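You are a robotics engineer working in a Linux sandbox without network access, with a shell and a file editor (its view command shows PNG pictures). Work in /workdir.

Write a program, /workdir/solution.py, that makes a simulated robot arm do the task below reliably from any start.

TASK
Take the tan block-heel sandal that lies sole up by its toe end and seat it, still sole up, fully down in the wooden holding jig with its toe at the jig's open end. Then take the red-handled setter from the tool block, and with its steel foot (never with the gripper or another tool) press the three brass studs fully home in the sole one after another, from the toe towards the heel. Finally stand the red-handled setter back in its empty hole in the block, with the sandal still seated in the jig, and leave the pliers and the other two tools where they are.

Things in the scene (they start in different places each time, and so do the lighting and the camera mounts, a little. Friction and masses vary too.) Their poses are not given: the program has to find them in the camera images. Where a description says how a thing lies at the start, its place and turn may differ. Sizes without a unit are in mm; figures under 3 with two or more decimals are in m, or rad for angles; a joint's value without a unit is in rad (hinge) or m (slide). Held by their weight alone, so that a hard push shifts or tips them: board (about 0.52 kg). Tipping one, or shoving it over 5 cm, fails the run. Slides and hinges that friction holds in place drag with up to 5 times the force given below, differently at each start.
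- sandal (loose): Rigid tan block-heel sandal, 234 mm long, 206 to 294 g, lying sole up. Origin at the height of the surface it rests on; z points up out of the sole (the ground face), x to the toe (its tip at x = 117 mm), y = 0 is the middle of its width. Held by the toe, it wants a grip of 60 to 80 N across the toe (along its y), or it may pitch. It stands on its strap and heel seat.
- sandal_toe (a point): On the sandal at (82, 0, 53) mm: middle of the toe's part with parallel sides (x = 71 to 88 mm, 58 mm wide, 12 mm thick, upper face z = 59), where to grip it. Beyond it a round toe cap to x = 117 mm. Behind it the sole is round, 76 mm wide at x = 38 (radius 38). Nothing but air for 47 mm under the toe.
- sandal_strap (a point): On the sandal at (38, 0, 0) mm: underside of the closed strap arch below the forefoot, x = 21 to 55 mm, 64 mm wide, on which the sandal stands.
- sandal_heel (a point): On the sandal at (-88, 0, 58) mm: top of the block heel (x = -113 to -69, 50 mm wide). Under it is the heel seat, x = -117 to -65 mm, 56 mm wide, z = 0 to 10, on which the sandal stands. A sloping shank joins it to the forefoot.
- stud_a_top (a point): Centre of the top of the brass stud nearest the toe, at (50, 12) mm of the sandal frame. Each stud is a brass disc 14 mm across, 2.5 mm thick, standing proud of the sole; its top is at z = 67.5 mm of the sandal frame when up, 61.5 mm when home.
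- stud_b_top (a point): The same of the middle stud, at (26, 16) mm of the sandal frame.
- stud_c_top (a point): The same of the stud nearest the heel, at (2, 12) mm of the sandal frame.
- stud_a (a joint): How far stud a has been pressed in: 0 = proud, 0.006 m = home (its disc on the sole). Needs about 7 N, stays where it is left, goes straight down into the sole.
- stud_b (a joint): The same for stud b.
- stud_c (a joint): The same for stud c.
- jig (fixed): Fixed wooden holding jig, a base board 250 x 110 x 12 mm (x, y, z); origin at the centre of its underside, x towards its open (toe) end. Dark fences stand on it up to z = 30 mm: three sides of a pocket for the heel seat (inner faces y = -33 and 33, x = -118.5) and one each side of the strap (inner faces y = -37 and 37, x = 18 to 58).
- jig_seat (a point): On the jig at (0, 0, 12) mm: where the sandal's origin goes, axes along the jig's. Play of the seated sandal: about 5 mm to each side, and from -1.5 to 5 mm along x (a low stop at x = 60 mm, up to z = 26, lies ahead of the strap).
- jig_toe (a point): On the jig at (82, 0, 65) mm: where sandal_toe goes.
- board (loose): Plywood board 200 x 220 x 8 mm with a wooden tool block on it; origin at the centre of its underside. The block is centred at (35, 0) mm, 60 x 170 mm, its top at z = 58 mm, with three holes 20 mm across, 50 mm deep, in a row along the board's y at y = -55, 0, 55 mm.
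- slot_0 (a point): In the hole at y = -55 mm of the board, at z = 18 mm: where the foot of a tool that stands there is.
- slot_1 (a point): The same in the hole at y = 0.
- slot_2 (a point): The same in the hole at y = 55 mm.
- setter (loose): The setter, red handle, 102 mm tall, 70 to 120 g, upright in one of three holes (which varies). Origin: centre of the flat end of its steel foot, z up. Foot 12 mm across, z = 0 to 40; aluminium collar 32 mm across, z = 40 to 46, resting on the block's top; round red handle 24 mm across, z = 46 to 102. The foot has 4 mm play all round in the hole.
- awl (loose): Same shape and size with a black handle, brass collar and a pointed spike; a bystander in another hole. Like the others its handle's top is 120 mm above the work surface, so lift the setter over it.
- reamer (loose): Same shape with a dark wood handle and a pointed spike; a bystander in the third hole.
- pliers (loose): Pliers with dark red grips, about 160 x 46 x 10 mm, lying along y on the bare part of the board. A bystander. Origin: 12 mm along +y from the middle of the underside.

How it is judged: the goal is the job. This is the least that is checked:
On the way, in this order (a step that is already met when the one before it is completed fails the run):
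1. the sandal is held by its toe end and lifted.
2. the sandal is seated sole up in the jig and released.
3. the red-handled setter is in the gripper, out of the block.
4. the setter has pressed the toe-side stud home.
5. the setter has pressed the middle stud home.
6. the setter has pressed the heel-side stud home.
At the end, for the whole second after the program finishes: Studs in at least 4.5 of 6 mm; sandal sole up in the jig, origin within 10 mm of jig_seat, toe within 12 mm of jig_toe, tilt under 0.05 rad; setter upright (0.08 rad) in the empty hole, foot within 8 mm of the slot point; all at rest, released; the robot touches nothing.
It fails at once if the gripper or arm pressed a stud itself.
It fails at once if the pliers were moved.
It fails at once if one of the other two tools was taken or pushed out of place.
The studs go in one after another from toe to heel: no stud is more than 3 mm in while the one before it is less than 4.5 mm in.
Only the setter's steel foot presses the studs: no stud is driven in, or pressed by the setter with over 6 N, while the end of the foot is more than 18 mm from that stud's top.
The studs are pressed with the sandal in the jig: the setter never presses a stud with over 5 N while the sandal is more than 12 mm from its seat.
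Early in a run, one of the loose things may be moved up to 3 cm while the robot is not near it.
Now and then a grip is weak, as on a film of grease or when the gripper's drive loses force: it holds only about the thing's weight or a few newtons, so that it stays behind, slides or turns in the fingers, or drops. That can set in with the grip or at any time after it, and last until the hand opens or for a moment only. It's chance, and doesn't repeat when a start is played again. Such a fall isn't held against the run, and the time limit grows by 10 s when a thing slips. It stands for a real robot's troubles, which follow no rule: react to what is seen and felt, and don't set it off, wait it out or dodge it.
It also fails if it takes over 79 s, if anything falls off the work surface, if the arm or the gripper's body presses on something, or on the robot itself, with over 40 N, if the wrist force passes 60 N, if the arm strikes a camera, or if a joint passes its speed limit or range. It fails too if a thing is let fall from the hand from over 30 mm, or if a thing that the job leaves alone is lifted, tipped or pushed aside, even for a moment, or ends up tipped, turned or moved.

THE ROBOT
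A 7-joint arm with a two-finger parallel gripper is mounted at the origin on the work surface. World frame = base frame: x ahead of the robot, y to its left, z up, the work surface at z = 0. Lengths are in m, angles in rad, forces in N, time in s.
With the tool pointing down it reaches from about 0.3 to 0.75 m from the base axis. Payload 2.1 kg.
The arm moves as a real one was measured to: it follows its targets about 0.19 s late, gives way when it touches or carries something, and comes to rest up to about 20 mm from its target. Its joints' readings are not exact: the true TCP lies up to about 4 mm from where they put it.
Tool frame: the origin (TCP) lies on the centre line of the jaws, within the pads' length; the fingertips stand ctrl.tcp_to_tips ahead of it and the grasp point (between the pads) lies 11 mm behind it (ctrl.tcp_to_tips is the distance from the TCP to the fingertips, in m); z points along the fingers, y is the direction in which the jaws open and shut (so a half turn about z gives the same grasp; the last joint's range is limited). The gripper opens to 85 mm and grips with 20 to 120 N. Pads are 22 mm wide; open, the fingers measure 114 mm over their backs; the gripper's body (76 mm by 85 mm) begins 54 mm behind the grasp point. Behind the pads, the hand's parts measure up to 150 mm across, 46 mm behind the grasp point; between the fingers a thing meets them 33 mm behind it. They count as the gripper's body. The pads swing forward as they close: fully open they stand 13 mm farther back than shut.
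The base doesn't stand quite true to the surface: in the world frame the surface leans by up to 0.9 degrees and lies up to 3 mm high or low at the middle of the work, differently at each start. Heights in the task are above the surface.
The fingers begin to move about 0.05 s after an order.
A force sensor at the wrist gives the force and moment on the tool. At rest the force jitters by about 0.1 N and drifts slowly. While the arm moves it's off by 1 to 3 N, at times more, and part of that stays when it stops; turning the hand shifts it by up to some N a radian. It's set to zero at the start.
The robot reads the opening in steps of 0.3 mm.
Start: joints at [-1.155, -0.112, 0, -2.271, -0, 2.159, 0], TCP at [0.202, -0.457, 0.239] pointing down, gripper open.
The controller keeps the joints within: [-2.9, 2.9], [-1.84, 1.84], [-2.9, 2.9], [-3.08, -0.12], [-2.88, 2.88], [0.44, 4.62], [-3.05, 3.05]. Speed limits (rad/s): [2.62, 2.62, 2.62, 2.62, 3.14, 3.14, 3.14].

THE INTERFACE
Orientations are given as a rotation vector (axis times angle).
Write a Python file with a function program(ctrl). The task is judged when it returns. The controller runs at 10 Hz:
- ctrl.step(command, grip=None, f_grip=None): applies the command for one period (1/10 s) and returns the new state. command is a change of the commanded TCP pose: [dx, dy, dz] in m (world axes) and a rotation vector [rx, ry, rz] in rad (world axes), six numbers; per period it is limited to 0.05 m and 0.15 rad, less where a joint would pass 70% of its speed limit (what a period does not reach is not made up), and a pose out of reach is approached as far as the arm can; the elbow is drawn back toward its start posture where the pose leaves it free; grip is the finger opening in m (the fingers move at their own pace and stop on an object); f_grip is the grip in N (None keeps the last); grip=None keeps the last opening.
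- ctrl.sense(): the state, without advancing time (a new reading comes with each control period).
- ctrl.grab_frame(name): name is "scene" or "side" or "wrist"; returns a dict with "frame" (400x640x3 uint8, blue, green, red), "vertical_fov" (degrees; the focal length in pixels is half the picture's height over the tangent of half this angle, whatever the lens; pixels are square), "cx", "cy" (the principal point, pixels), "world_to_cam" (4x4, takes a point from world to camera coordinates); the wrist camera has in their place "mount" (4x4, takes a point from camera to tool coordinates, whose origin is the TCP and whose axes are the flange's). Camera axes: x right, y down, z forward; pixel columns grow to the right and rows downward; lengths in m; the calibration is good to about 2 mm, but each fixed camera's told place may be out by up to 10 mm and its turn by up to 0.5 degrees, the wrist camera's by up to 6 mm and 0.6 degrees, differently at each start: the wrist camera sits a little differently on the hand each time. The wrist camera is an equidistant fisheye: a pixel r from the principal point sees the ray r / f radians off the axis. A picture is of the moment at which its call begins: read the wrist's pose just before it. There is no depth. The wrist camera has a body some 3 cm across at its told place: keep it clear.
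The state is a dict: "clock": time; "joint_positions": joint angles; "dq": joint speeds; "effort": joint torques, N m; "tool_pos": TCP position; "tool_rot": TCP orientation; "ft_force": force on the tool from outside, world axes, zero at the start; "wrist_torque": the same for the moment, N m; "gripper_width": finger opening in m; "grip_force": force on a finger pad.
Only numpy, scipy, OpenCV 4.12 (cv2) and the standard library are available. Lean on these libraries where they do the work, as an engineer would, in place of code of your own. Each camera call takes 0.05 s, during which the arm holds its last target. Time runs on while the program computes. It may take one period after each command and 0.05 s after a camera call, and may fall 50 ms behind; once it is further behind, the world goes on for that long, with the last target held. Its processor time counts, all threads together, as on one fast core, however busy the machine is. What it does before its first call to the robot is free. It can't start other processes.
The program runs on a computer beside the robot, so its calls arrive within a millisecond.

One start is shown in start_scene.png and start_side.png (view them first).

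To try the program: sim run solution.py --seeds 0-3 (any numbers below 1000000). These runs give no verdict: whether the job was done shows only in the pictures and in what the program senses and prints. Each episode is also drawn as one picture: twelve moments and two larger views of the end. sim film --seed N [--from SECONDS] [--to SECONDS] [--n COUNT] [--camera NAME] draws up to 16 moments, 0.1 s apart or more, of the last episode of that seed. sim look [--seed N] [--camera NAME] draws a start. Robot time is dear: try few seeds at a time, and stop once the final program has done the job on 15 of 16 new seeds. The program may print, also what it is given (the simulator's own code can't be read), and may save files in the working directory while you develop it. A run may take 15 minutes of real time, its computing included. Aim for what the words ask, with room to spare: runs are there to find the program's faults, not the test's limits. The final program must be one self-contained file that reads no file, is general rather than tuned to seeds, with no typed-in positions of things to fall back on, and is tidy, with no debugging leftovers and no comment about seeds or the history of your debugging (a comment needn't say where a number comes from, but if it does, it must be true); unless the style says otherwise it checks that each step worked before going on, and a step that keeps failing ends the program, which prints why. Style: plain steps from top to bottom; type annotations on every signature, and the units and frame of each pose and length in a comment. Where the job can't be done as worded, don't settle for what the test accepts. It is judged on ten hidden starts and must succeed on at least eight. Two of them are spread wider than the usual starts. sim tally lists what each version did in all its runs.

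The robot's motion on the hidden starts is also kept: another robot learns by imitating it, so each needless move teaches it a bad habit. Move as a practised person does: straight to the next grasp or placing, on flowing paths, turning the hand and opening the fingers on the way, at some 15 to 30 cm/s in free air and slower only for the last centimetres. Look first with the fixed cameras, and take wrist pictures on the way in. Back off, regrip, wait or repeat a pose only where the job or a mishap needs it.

View /workdir/start_scene.png

View /workdir/start_side.png

```bash
cd /workdir; ls -la; sim --help; sim run --help; sim look --help; sim film --help; nproc; python3 -V
```

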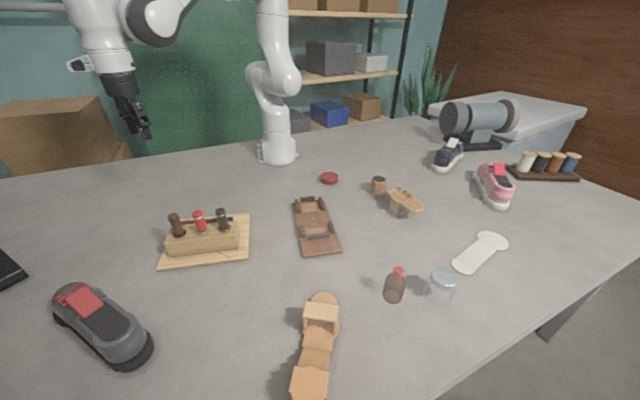

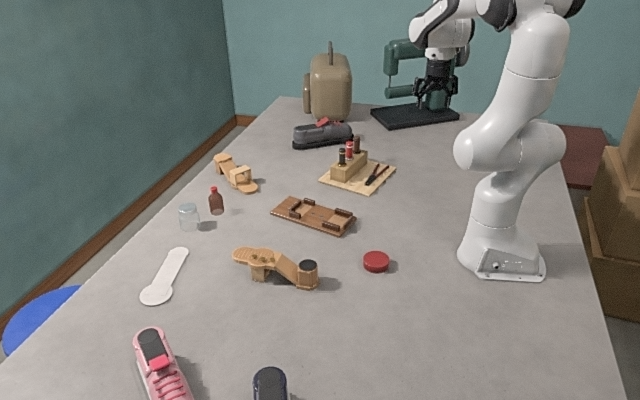

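```text
total 696
drwxr-xr-x  3 agent agent   4096 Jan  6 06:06 .
drwxr-xr-x 23 root  root    4096 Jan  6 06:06 ..
drwxr-xr-x  2 agent agent   4096 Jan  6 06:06 pics
-rw-r--r--  1 agent agent 346579 Jan  1  1970 start_scene.png
-rw-r--r--  1 agent agent 351148 Jan  1  1970 start_side.png
usage: sim [-h] {run,look,film,tally} ...

positional arguments:
  {run,look,film,tally}

options:
  -h, --help            show this help message and exit
usage: sim run [-h] [--seeds SEEDS] [--film] program

positional arguments:
  program

options:
  -h, --help     show this help message and exit
  --seeds SEEDS
  --film
usage: sim look [-h] [--seed SEED] [--camera CAMERA]

options:
  -h, --help       show this help message and exit
  --seed SEED
  --camera CAMERA
usage: sim film [-h] [--seed SEED] [--from START] [--to STOP] [--n N]
                [--camera CAMERA]

options:
  -h, --help       show this help message and exit
  --seed SEED
  --from START
  --to STOP
  --n N
  --camera CAMERA
4
Python 3.13.15
```

```bash
cd /workdir; mkdir -p data; cat > grab.py <<'E'
import numpy as np, pickle, time, os
def program(ctrl):
    s=ctrl.sense()
    d={'state':s}
    for n in ['scene','side','wrist']:
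        d[n]=ctrl.grab_frame(n)
    k=len(os.listdir('/workdir/data'))
    pickle.dump(d,open(f'/workdir/data/s{k}.pkl','wb'))
    print(k,ctrl.tcp_to_tips,[a for a in dir(ctrl) if not a.startswith('_')])
    np.set_printoptions(precision=4,suppress=True)
    if k<2:
        print(s)
        for n in ['scene','side','wrist']:
            print(n,{a:b for a,b in d[n].items() if a!='frame'})
E
time sim run grab.py --seeds 0-1; ls data pics; sim tally
```

```text
seed 0: ran (1.45 s)
  peaks (forces smoothed over 0.04 s; joint_speed as a share of its limit): {'wrist_N': 0.04, 'joint_speed': 0.0}
  printed:
    0 0.008 ['MotionError', 'grab_frame', 'sense', 'step', 'tcp_to_tips']
    {'clock': 0.0, 'joint_positions': array([-1.155 , -0.1071,  0.    , -2.2742, -0.    ,  2.1585,  0.    ]), 'dq': array([-0.0019, -0.001 , -0.0019, -0.0006,  0.0007,  0.0024, -0.0002]), 'effort': array([ -0.0899, -27.5108,  -0.1881,  23.8552,   0.6651,   2.7063,
             0.0104]), 'tool_pos': array([ 0.2011, -0.4555,  0.2355]), 'tool_rot': array([-2.6282,  1.7125,  0.0113]), 'ft_force': array([0., 0., 0.]), 'wrist_torque': array([-0.0017, -0.0011, -0.0026]), 'grip_force': 0.0, 'gripper_width': 0.085316}
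    scene {'vertical_fov': 74.0, 'cx': 320.7845873588249, 'cy': 202.50292679969664, 'world_to_cam': array([[ 0.4301,  0.9027,  0.0129, -0.176 ],
           [ 0.5419, -0.2466, -0.8035, -0.2204],
           [-0.7221,  0.3525, -0.5952,  1.2026],
           [ 0.    ,  0.    ,  0.    ,  1.    ]])}
    side {'vertical_fov': 46.138977158872684, 'cx': 311.6968421867931, 'cy': 195.32591457888515, 'world_to_cam': array([[-0.9479, -0.318 ,  0.0165,  0.4612],
           [-0.1838,  0.504 , -0.8439,  0.1713],
           [ 0.2601, -0.803 , -0.5362,  1.2652],
           [ 0.    ,  0.    ,  0.    ,  1.    ]])}
    wrist {'vertical_fov': 65.70646984690485, 'cx': 325.11918088006126, 'cy': 197.5400697906659, 'mount': array([[-0.0001,  0.9517,  0.307 , -0.0791],
           [-1.    , -0.0001, -0.0002, -0.0101],
           [-0.0002, -0.307 ,  0.9517, -0.1332],
           [ 0.    ,  0.    ,  0.    ,  1.    ]])}
seed 1: ran (1.45 s)
  peaks (forces smoothed over 0.04 s; joint_speed as a share of its limit): {'wrist_N': 0.05, 'joint_speed': 0.0}
  printed:
    1 0.008 ['MotionError', 'grab_frame', 'sense', 'step', 'tcp_to_tips']
    {'clock': 0.0, 'joint_positions': array([-1.155 , -0.1071,  0.    , -2.2742,  0.    ,  2.1585, -0.    ]), 'dq': array([-0.0019,  0.0006,  0.0021,  0.0022,  0.0012,  0.0018,  0.001 ]), 'effort': array([  0.3098, -27.5892,   0.254 ,  23.8337,   0.6764,   2.7019,
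             0.0101]), 'tool_pos': array([ 0.2011, -0.4555,  0.2355]), 'tool_rot': array([-2.6282,  1.7125,  0.0113]), 'ft_force': array([0., 0., 0.]), 'wrist_torque': array([ 0.0025, -0.0058,  0.0017]), 'grip_force': 0.0, 'gripper_width': 0.085316}
    scene {'vertical_fov': 74.0, 'cx': 320.7845873588249, 'cy': 202.50292679969664, 'world_to_cam': array([[ 0.4624,  0.8867,  0.0035, -0.2015],
           [ 0.4928, -0.2537, -0.8324, -0.205 ],
           [-0.7371,  0.3866, -0.5542,  1.1936],
           [ 0.    ,  0.    ,  0.    ,  1.    ]])}
    side {'vertical_fov': 46.138977158872684, 'cx': 311.6968421867931, 'cy': 195.32591457888515, 'world_to_cam': array([[-0.9564, -0.2921, -0.0048,  0.4673],
           [-0.1524,  0.5129, -0.8448,  0.1537],
           [ 0.2492, -0.8073, -0.535 ,  1.2883],
           [ 0.    ,  0.    ,  0.    ,  1.    ]])}
    wrist {'vertical_fov': 65.70646984690485, 'cx': 325.11918088006126, 'cy': 197.5400697906659, 'mount': array([[-0.0001,  0.9517,  0.307 , -0.0791],
           [-1.    , -0.0001, -0.0002, -0.0101],
           [-0.0002, -0.307 ,  0.9517, -0.1332],
           [ 0.    ,  0.    ,  0.    ,  1.    ]])}
2 run
data:
s0.pkl
s1.pkl

pics:
version 1, grab.py: 2 runs, on seeds 0-1; peak wrist force 0 N, highest fall 0 mm, largest shift of a thing to be left alone 0 mm
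The program as it stands hasn't run.

real	0m13.437s
user	0m0.061s
sys	0m0.028s
```

```bash
cd /workdir; sim run grab.py --seeds 2-11 | grep -c ran; ls pics data; cat > m.py <<'E'
import pickle,cv2,numpy as np
D=[pickle.load(open(f'data/s{k}.pkl','rb')) for k in range(12)]
for n in ['scene','side','wrist']:
    ims=[d[n]['frame'] for d in D]
    cv2.imwrite(f'pics/all_{n}.png',np.vstack([np.hstack(ims[i:i+3]) for i in range(0,12,3)]))
E
python3 m.py
```

View /workdir/pics/all_scene.png

View /workdir/pics/all_side.png

```text
10
data:
s0.pkl
s1.pkl
s10.pkl
s11.pkl
s2.pkl
s3.pkl
s4.pkl
s5.pkl
s6.pkl
s7.pkl
s8.pkl
s9.pkl

pics:
```

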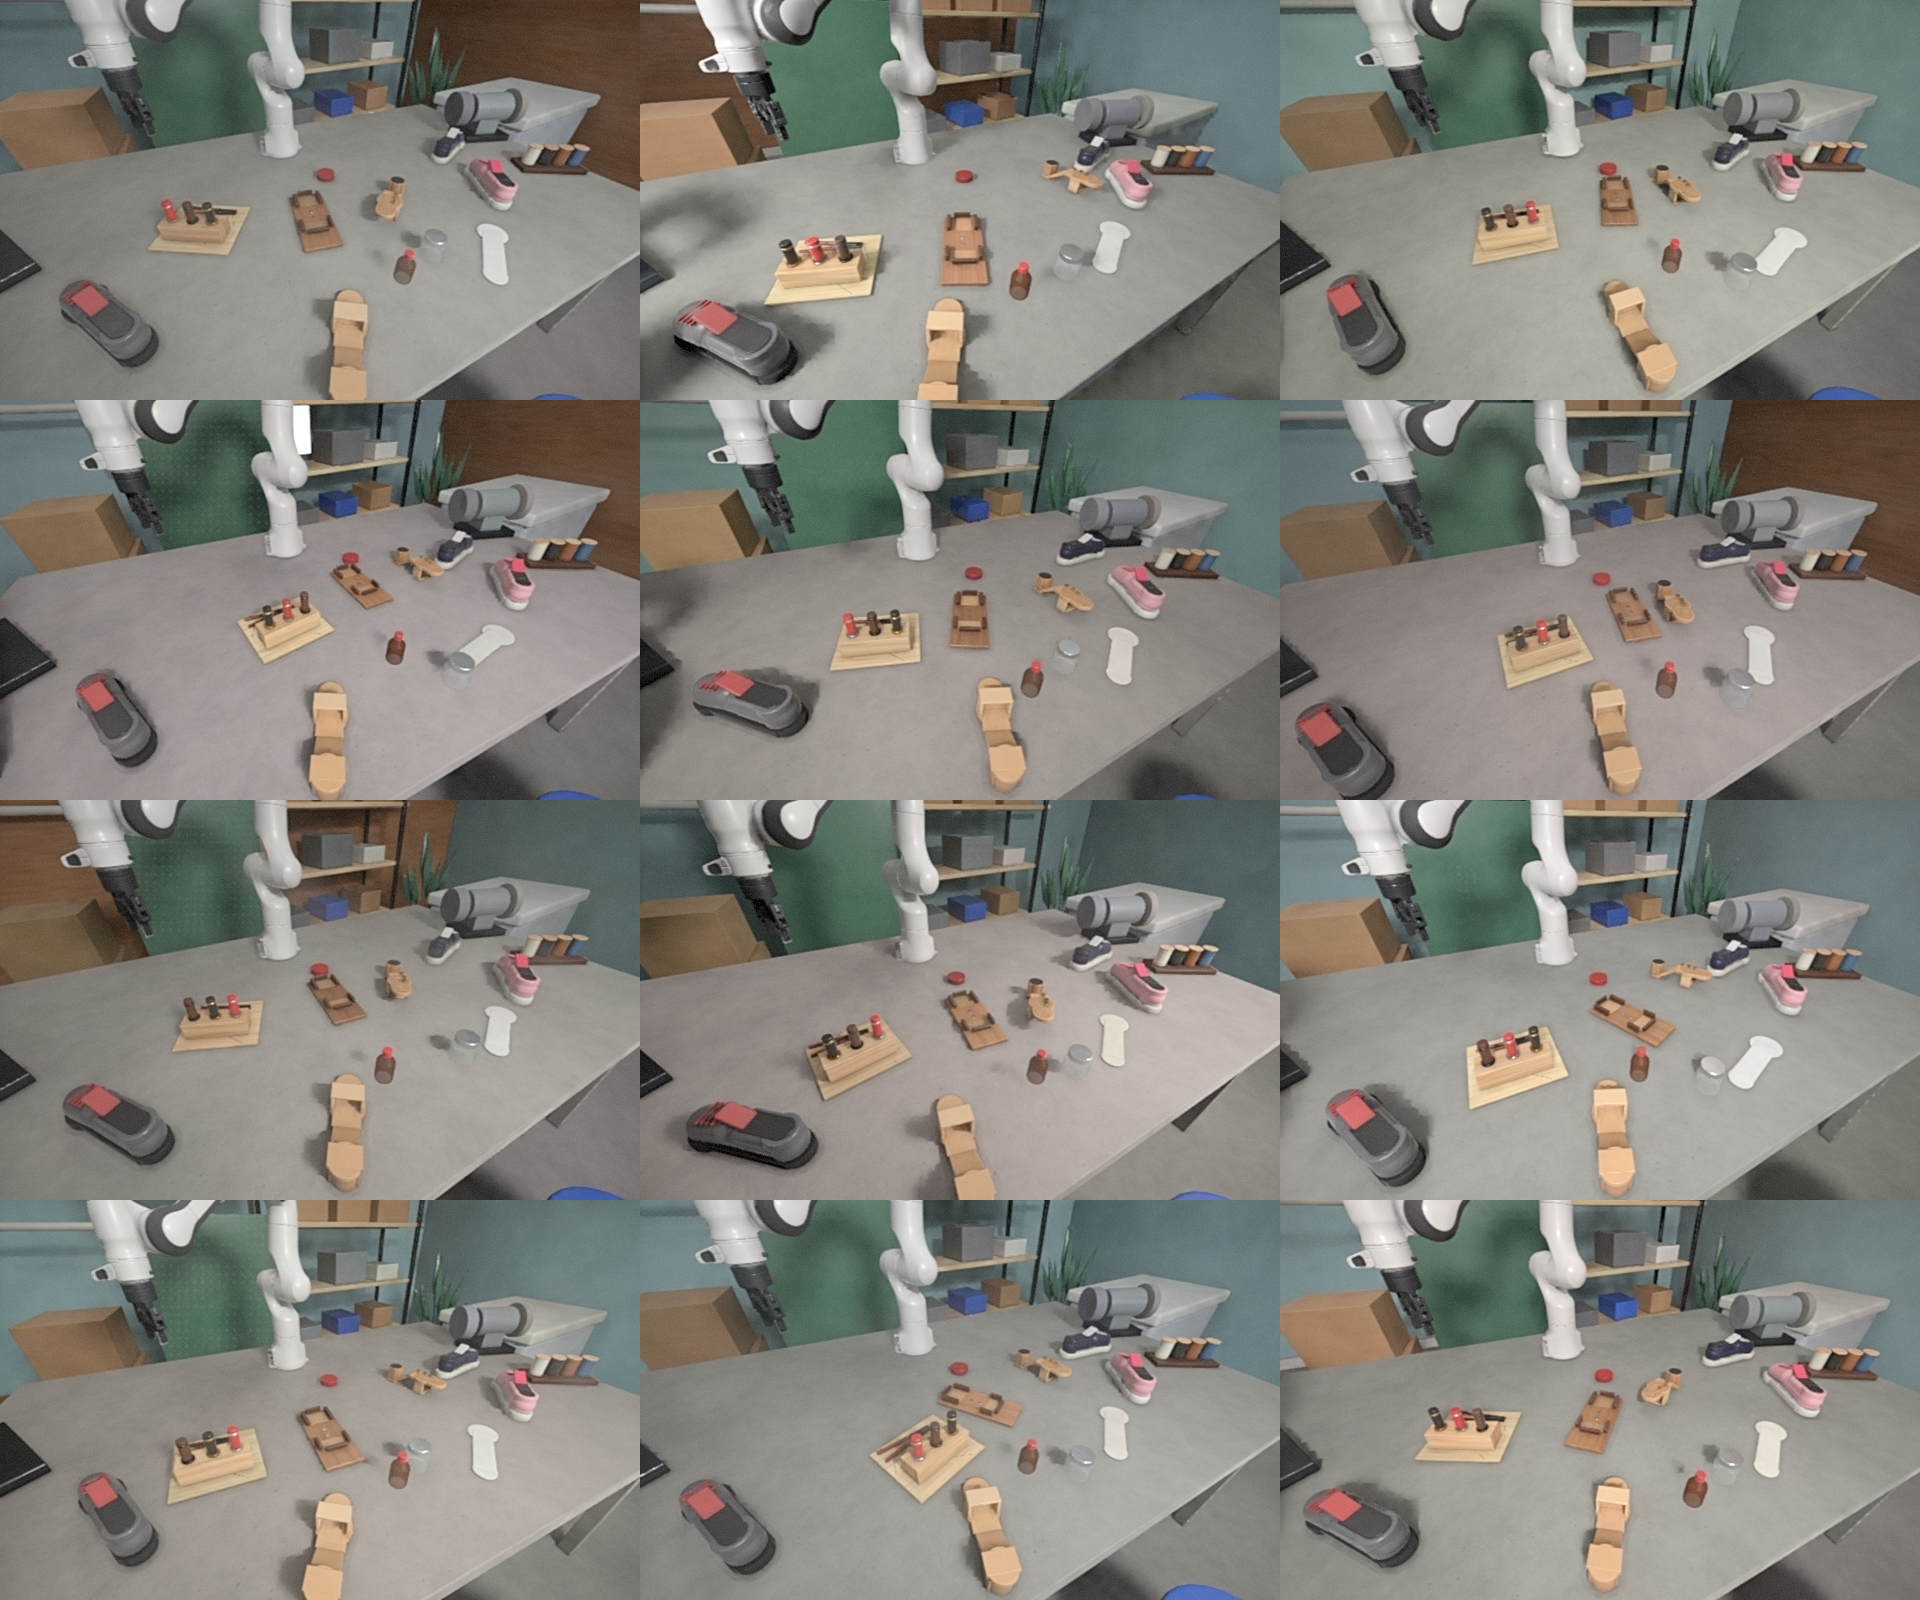

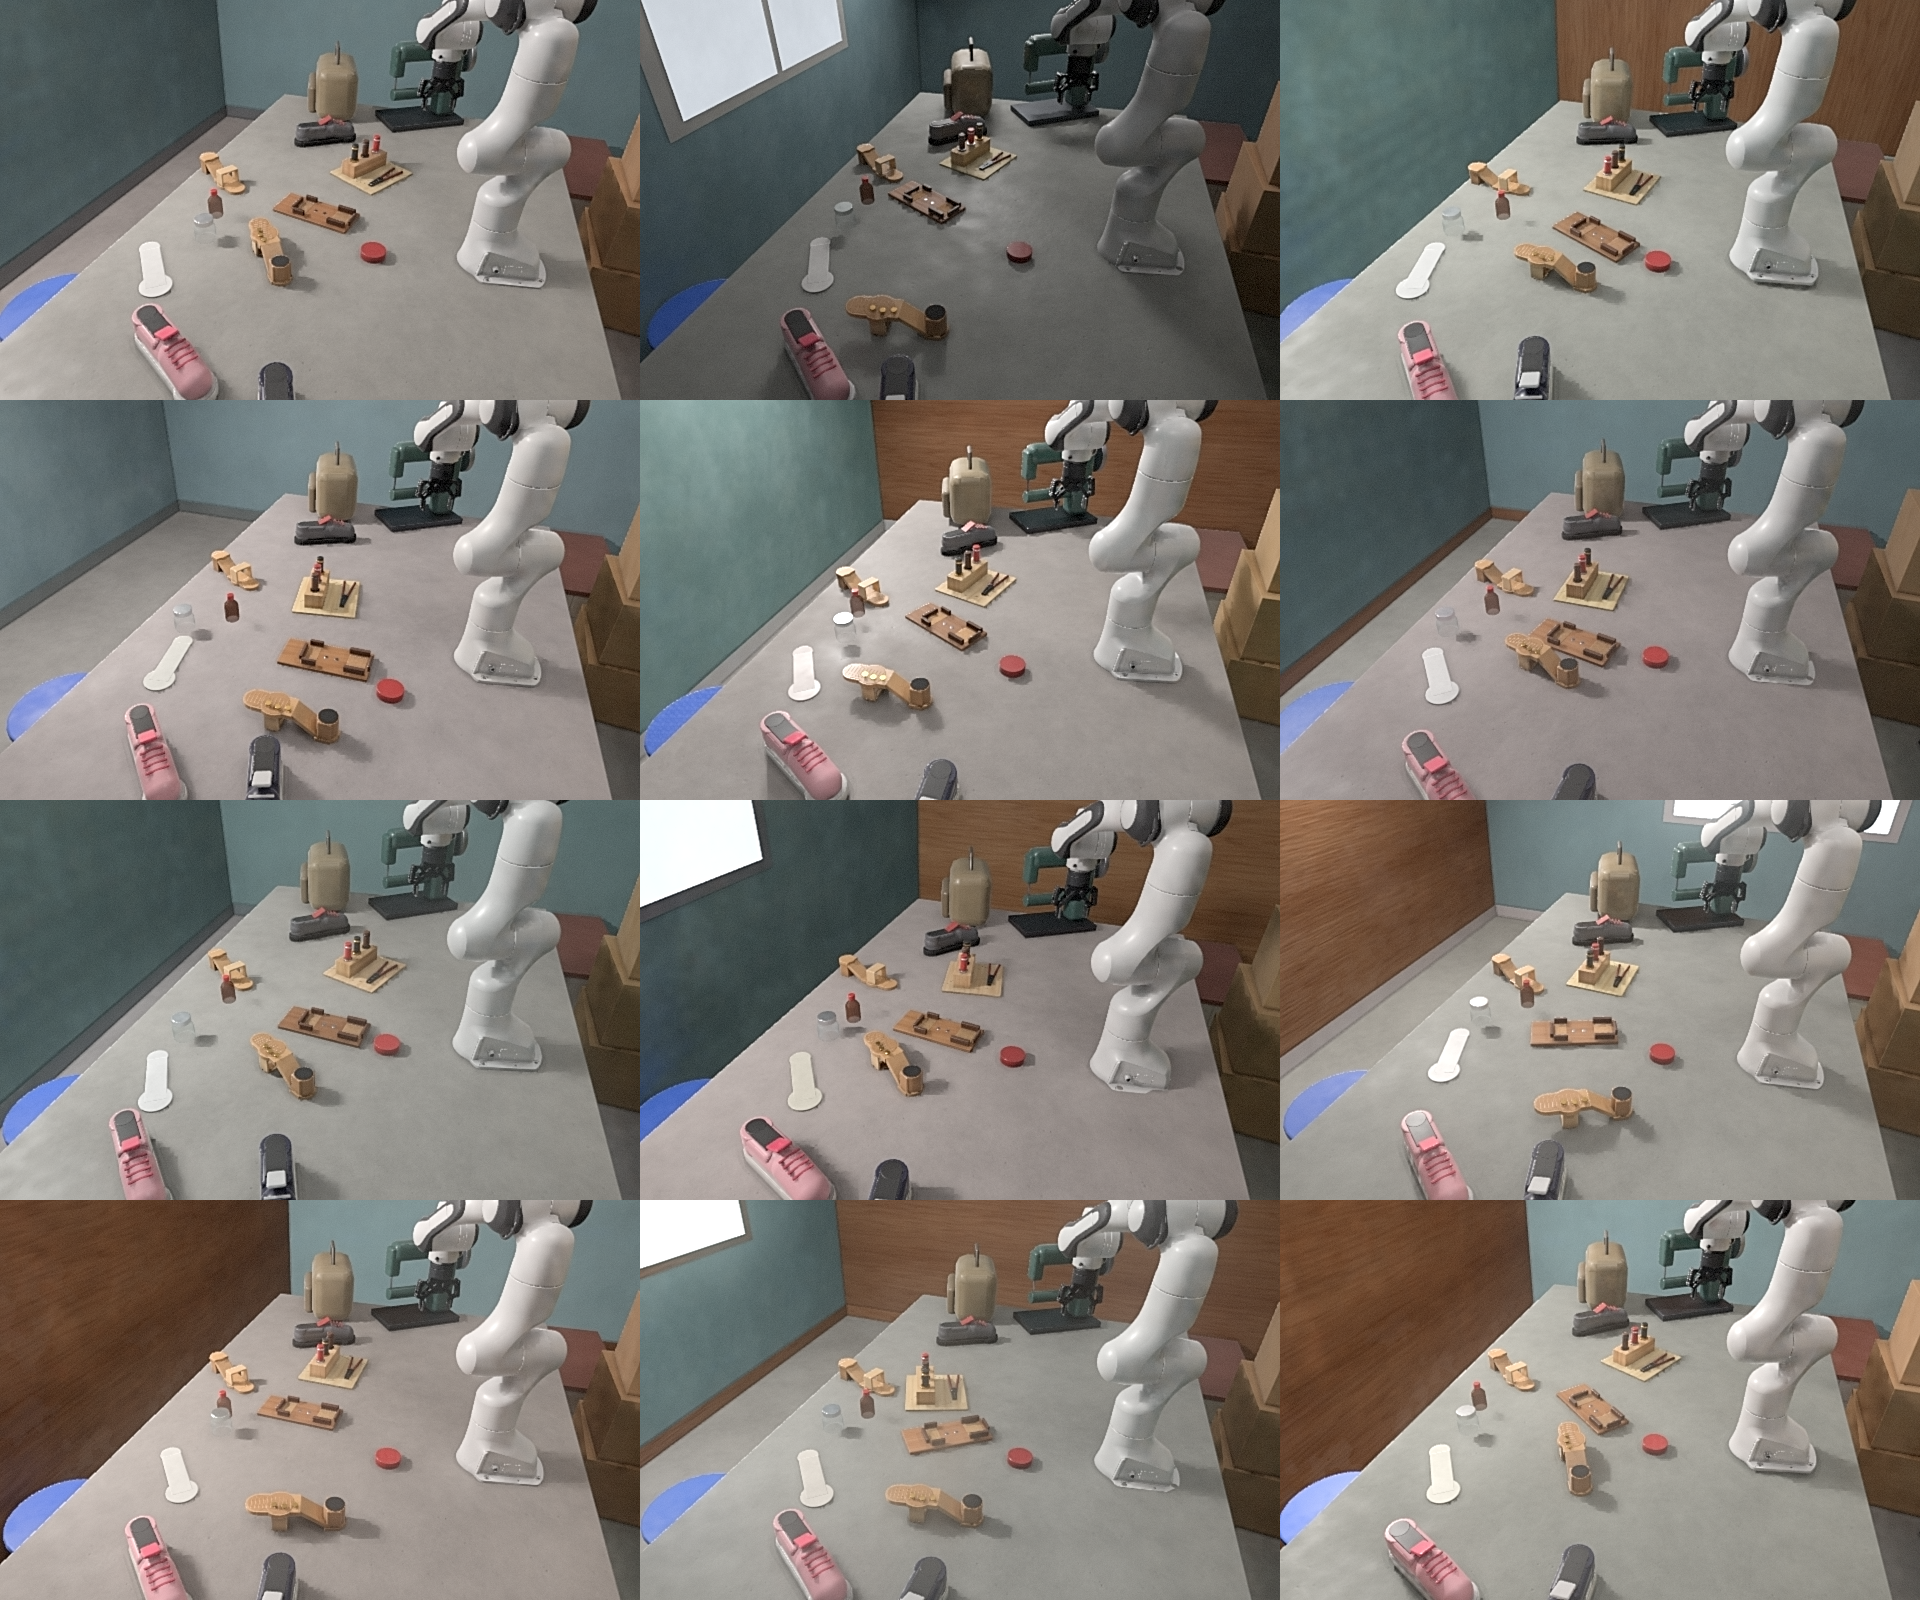

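```bash
cd /workdir; cat > m.py <<'E'
import pickle,cv2,numpy as np
D=[pickle.load(open(f'data/s{k}.pkl','rb')) for k in range(12)]
a=cv2.resize(D[0]['scene']['frame'][150:280,130:450],None,fx=5,fy=5,interpolation=cv2.INTER_CUBIC)
b=cv2.resize(D[0]['side']['frame'][120:300,170:490],None,fx=5,fy=5,interpolation=cv2.INTER_CUBIC)
cv2.imwrite('pics/z.png',np.vstack([a,b]))
cv2.imwrite('pics/w.png',np.hstack([D[0]['wrist']['frame'],D[1]['wrist']['frame']]))
for d in D:
    print([np.linalg.inv(d[n]['world_to_cam'])[:3,3].round(3) for n in ('scene','side')], d['wrist']['mount'][:3,3].round(4), d['wrist']['cx'], d['wrist']['vertical_fov'])
E
python3 m.py
```

View /workdir/pics/z.png

View /workdir/pics/w.png

```text
[array([ 1.064, -0.319,  0.541]), array([0.14 , 1.076, 0.815])] [-0.0791 -0.0101 -0.1332] 325.11918088006126 65.70646984690485
[array([ 1.074, -0.335,  0.492]), array([0.149, 1.098, 0.821])] [-0.0791 -0.0101 -0.1332] 325.11918088006126 65.70646984690485
[array([ 1.074, -0.322,  0.529]), array([0.107, 1.107, 0.803])] [-0.0791 -0.0101 -0.1332] 325.11918088006126 65.70646984690485
[array([ 1.08 , -0.311,  0.521]), array([0.134, 1.095, 0.851])] [-0.0791 -0.0101 -0.1332] 325.11918088006126 65.70646984690485
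[array([ 1.072, -0.331,  0.52 ]), array([0.12 , 1.083, 0.84 ])] [-0.0791 -0.0101 -0.1332] 325.11918088006126 65.70646984690485
[array([ 1.084, -0.295,  0.526]), array([0.162, 1.071, 0.836])] [-0.0791 -0.0101 -0.1332] 325.11918088006126 65.70646984690485
[array([ 1.053, -0.335,  0.501]), array([0.114, 1.071, 0.838])] [-0.0791 -0.0101 -0.1332] 325.11918088006126 65.70646984690485
[array([ 1.072, -0.319,  0.528]), array([0.147, 1.085, 0.829])] [-0.0791 -0.0101 -0.1332] 325.11918088006126 65.70646984690485
[array([ 1.074, -0.303,  0.507]), array([0.16 , 1.105, 0.821])] [-0.0791 -0.0101 -0.1332] 325.11918088006126 65.70646984690485
[array([ 1.102, -0.313,  0.496]), array([0.157, 1.084, 0.845])] [-0.0791 -0.0101 -0.1332] 325.11918088006126 65.70646984690485
[array([ 1.072, -0.309,  0.518]), array([0.165, 1.101, 0.856])] [-0.0791 -0.0101 -0.1332] 325.11918088006126 65.70646984690485
[array([ 1.054, -0.295,  0.525]), array([0.143, 1.085, 0.84 ])] [-0.0791 -0.0101 -0.1332] 325.11918088006126 65.70646984690485
```

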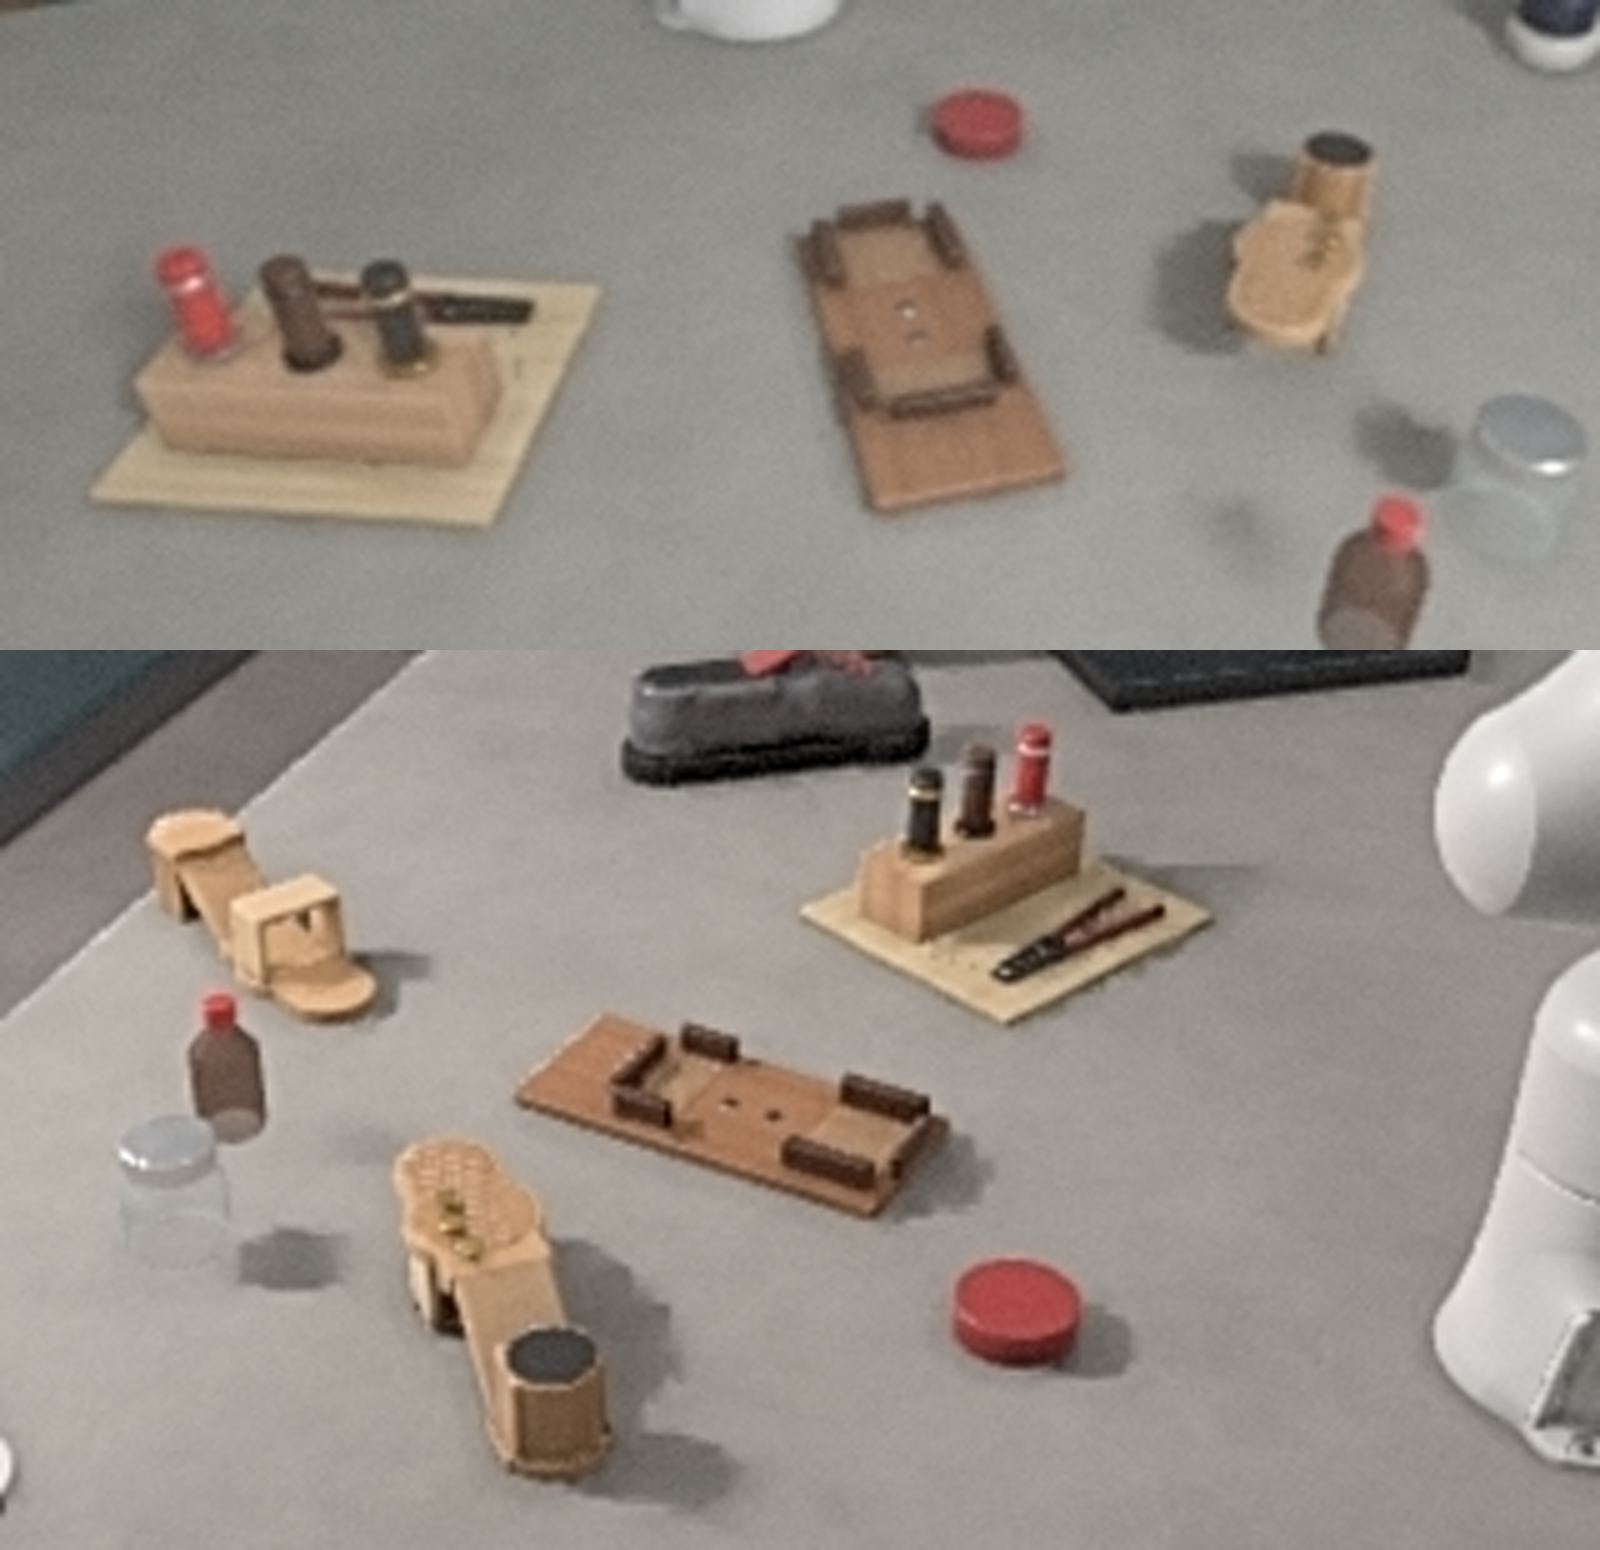

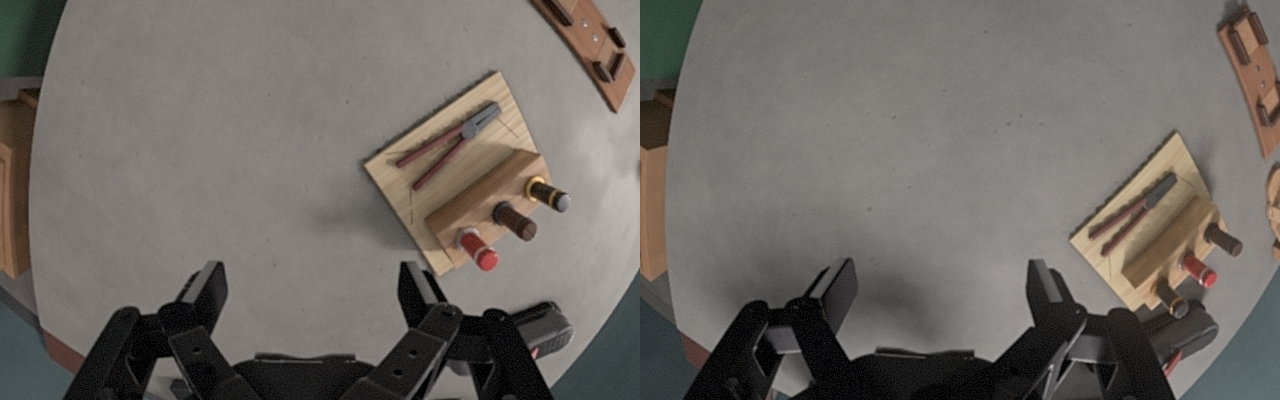

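```bash
cd /workdir; cat > m.py <<'E'
import pickle,cv2,numpy as np
D=[pickle.load(open(f'data/s{k}.pkl','rb')) for k in range(12)]
def ortho(v,z,img=None,res=0.002):
    xs=np.arange(0.15,0.95,res); ys=np.arange(-0.5,0.6,res)
    X,Y=np.meshgrid(xs,ys,indexing='ij')
    P=np.stack([X,Y,X*0+z,X*0+1],-1)@v['world_to_cam'].T
    f=200/np.tan(np.radians(v['vertical_fov'])/2)
    return cv2.remap(v['frame'] if img is None else img,(f*P[...,0]/P[...,2]+v['cx']).astype('f4'),(f*P[...,1]/P[...,2]+v['cy']).astype('f4'),cv2.INTER_LINEAR)
rows=[]
for k in (0,1,4,10):
    r=[ortho(D[k][n],0.01) for n in ('scene','side')]
    w=[]
    for n in ('scene','side'):
        im=D[k][n]['frame'].astype('f4')+8
        l=np.log(im); a=l[...,2]-l[...,0]
        o=ortho(D[k][n],0.01,a); o-=np.median(o); w.append(o)
    r.append(cv2.cvtColor(np.clip(np.minimum(*w)*350,0,255).astype('u1'),8))
    rows.append(np.hstack(r))
cv2.imwrite('pics/z.png',np.vstack(rows))
E
python3 m.py
```

View /workdir/pics/z.png

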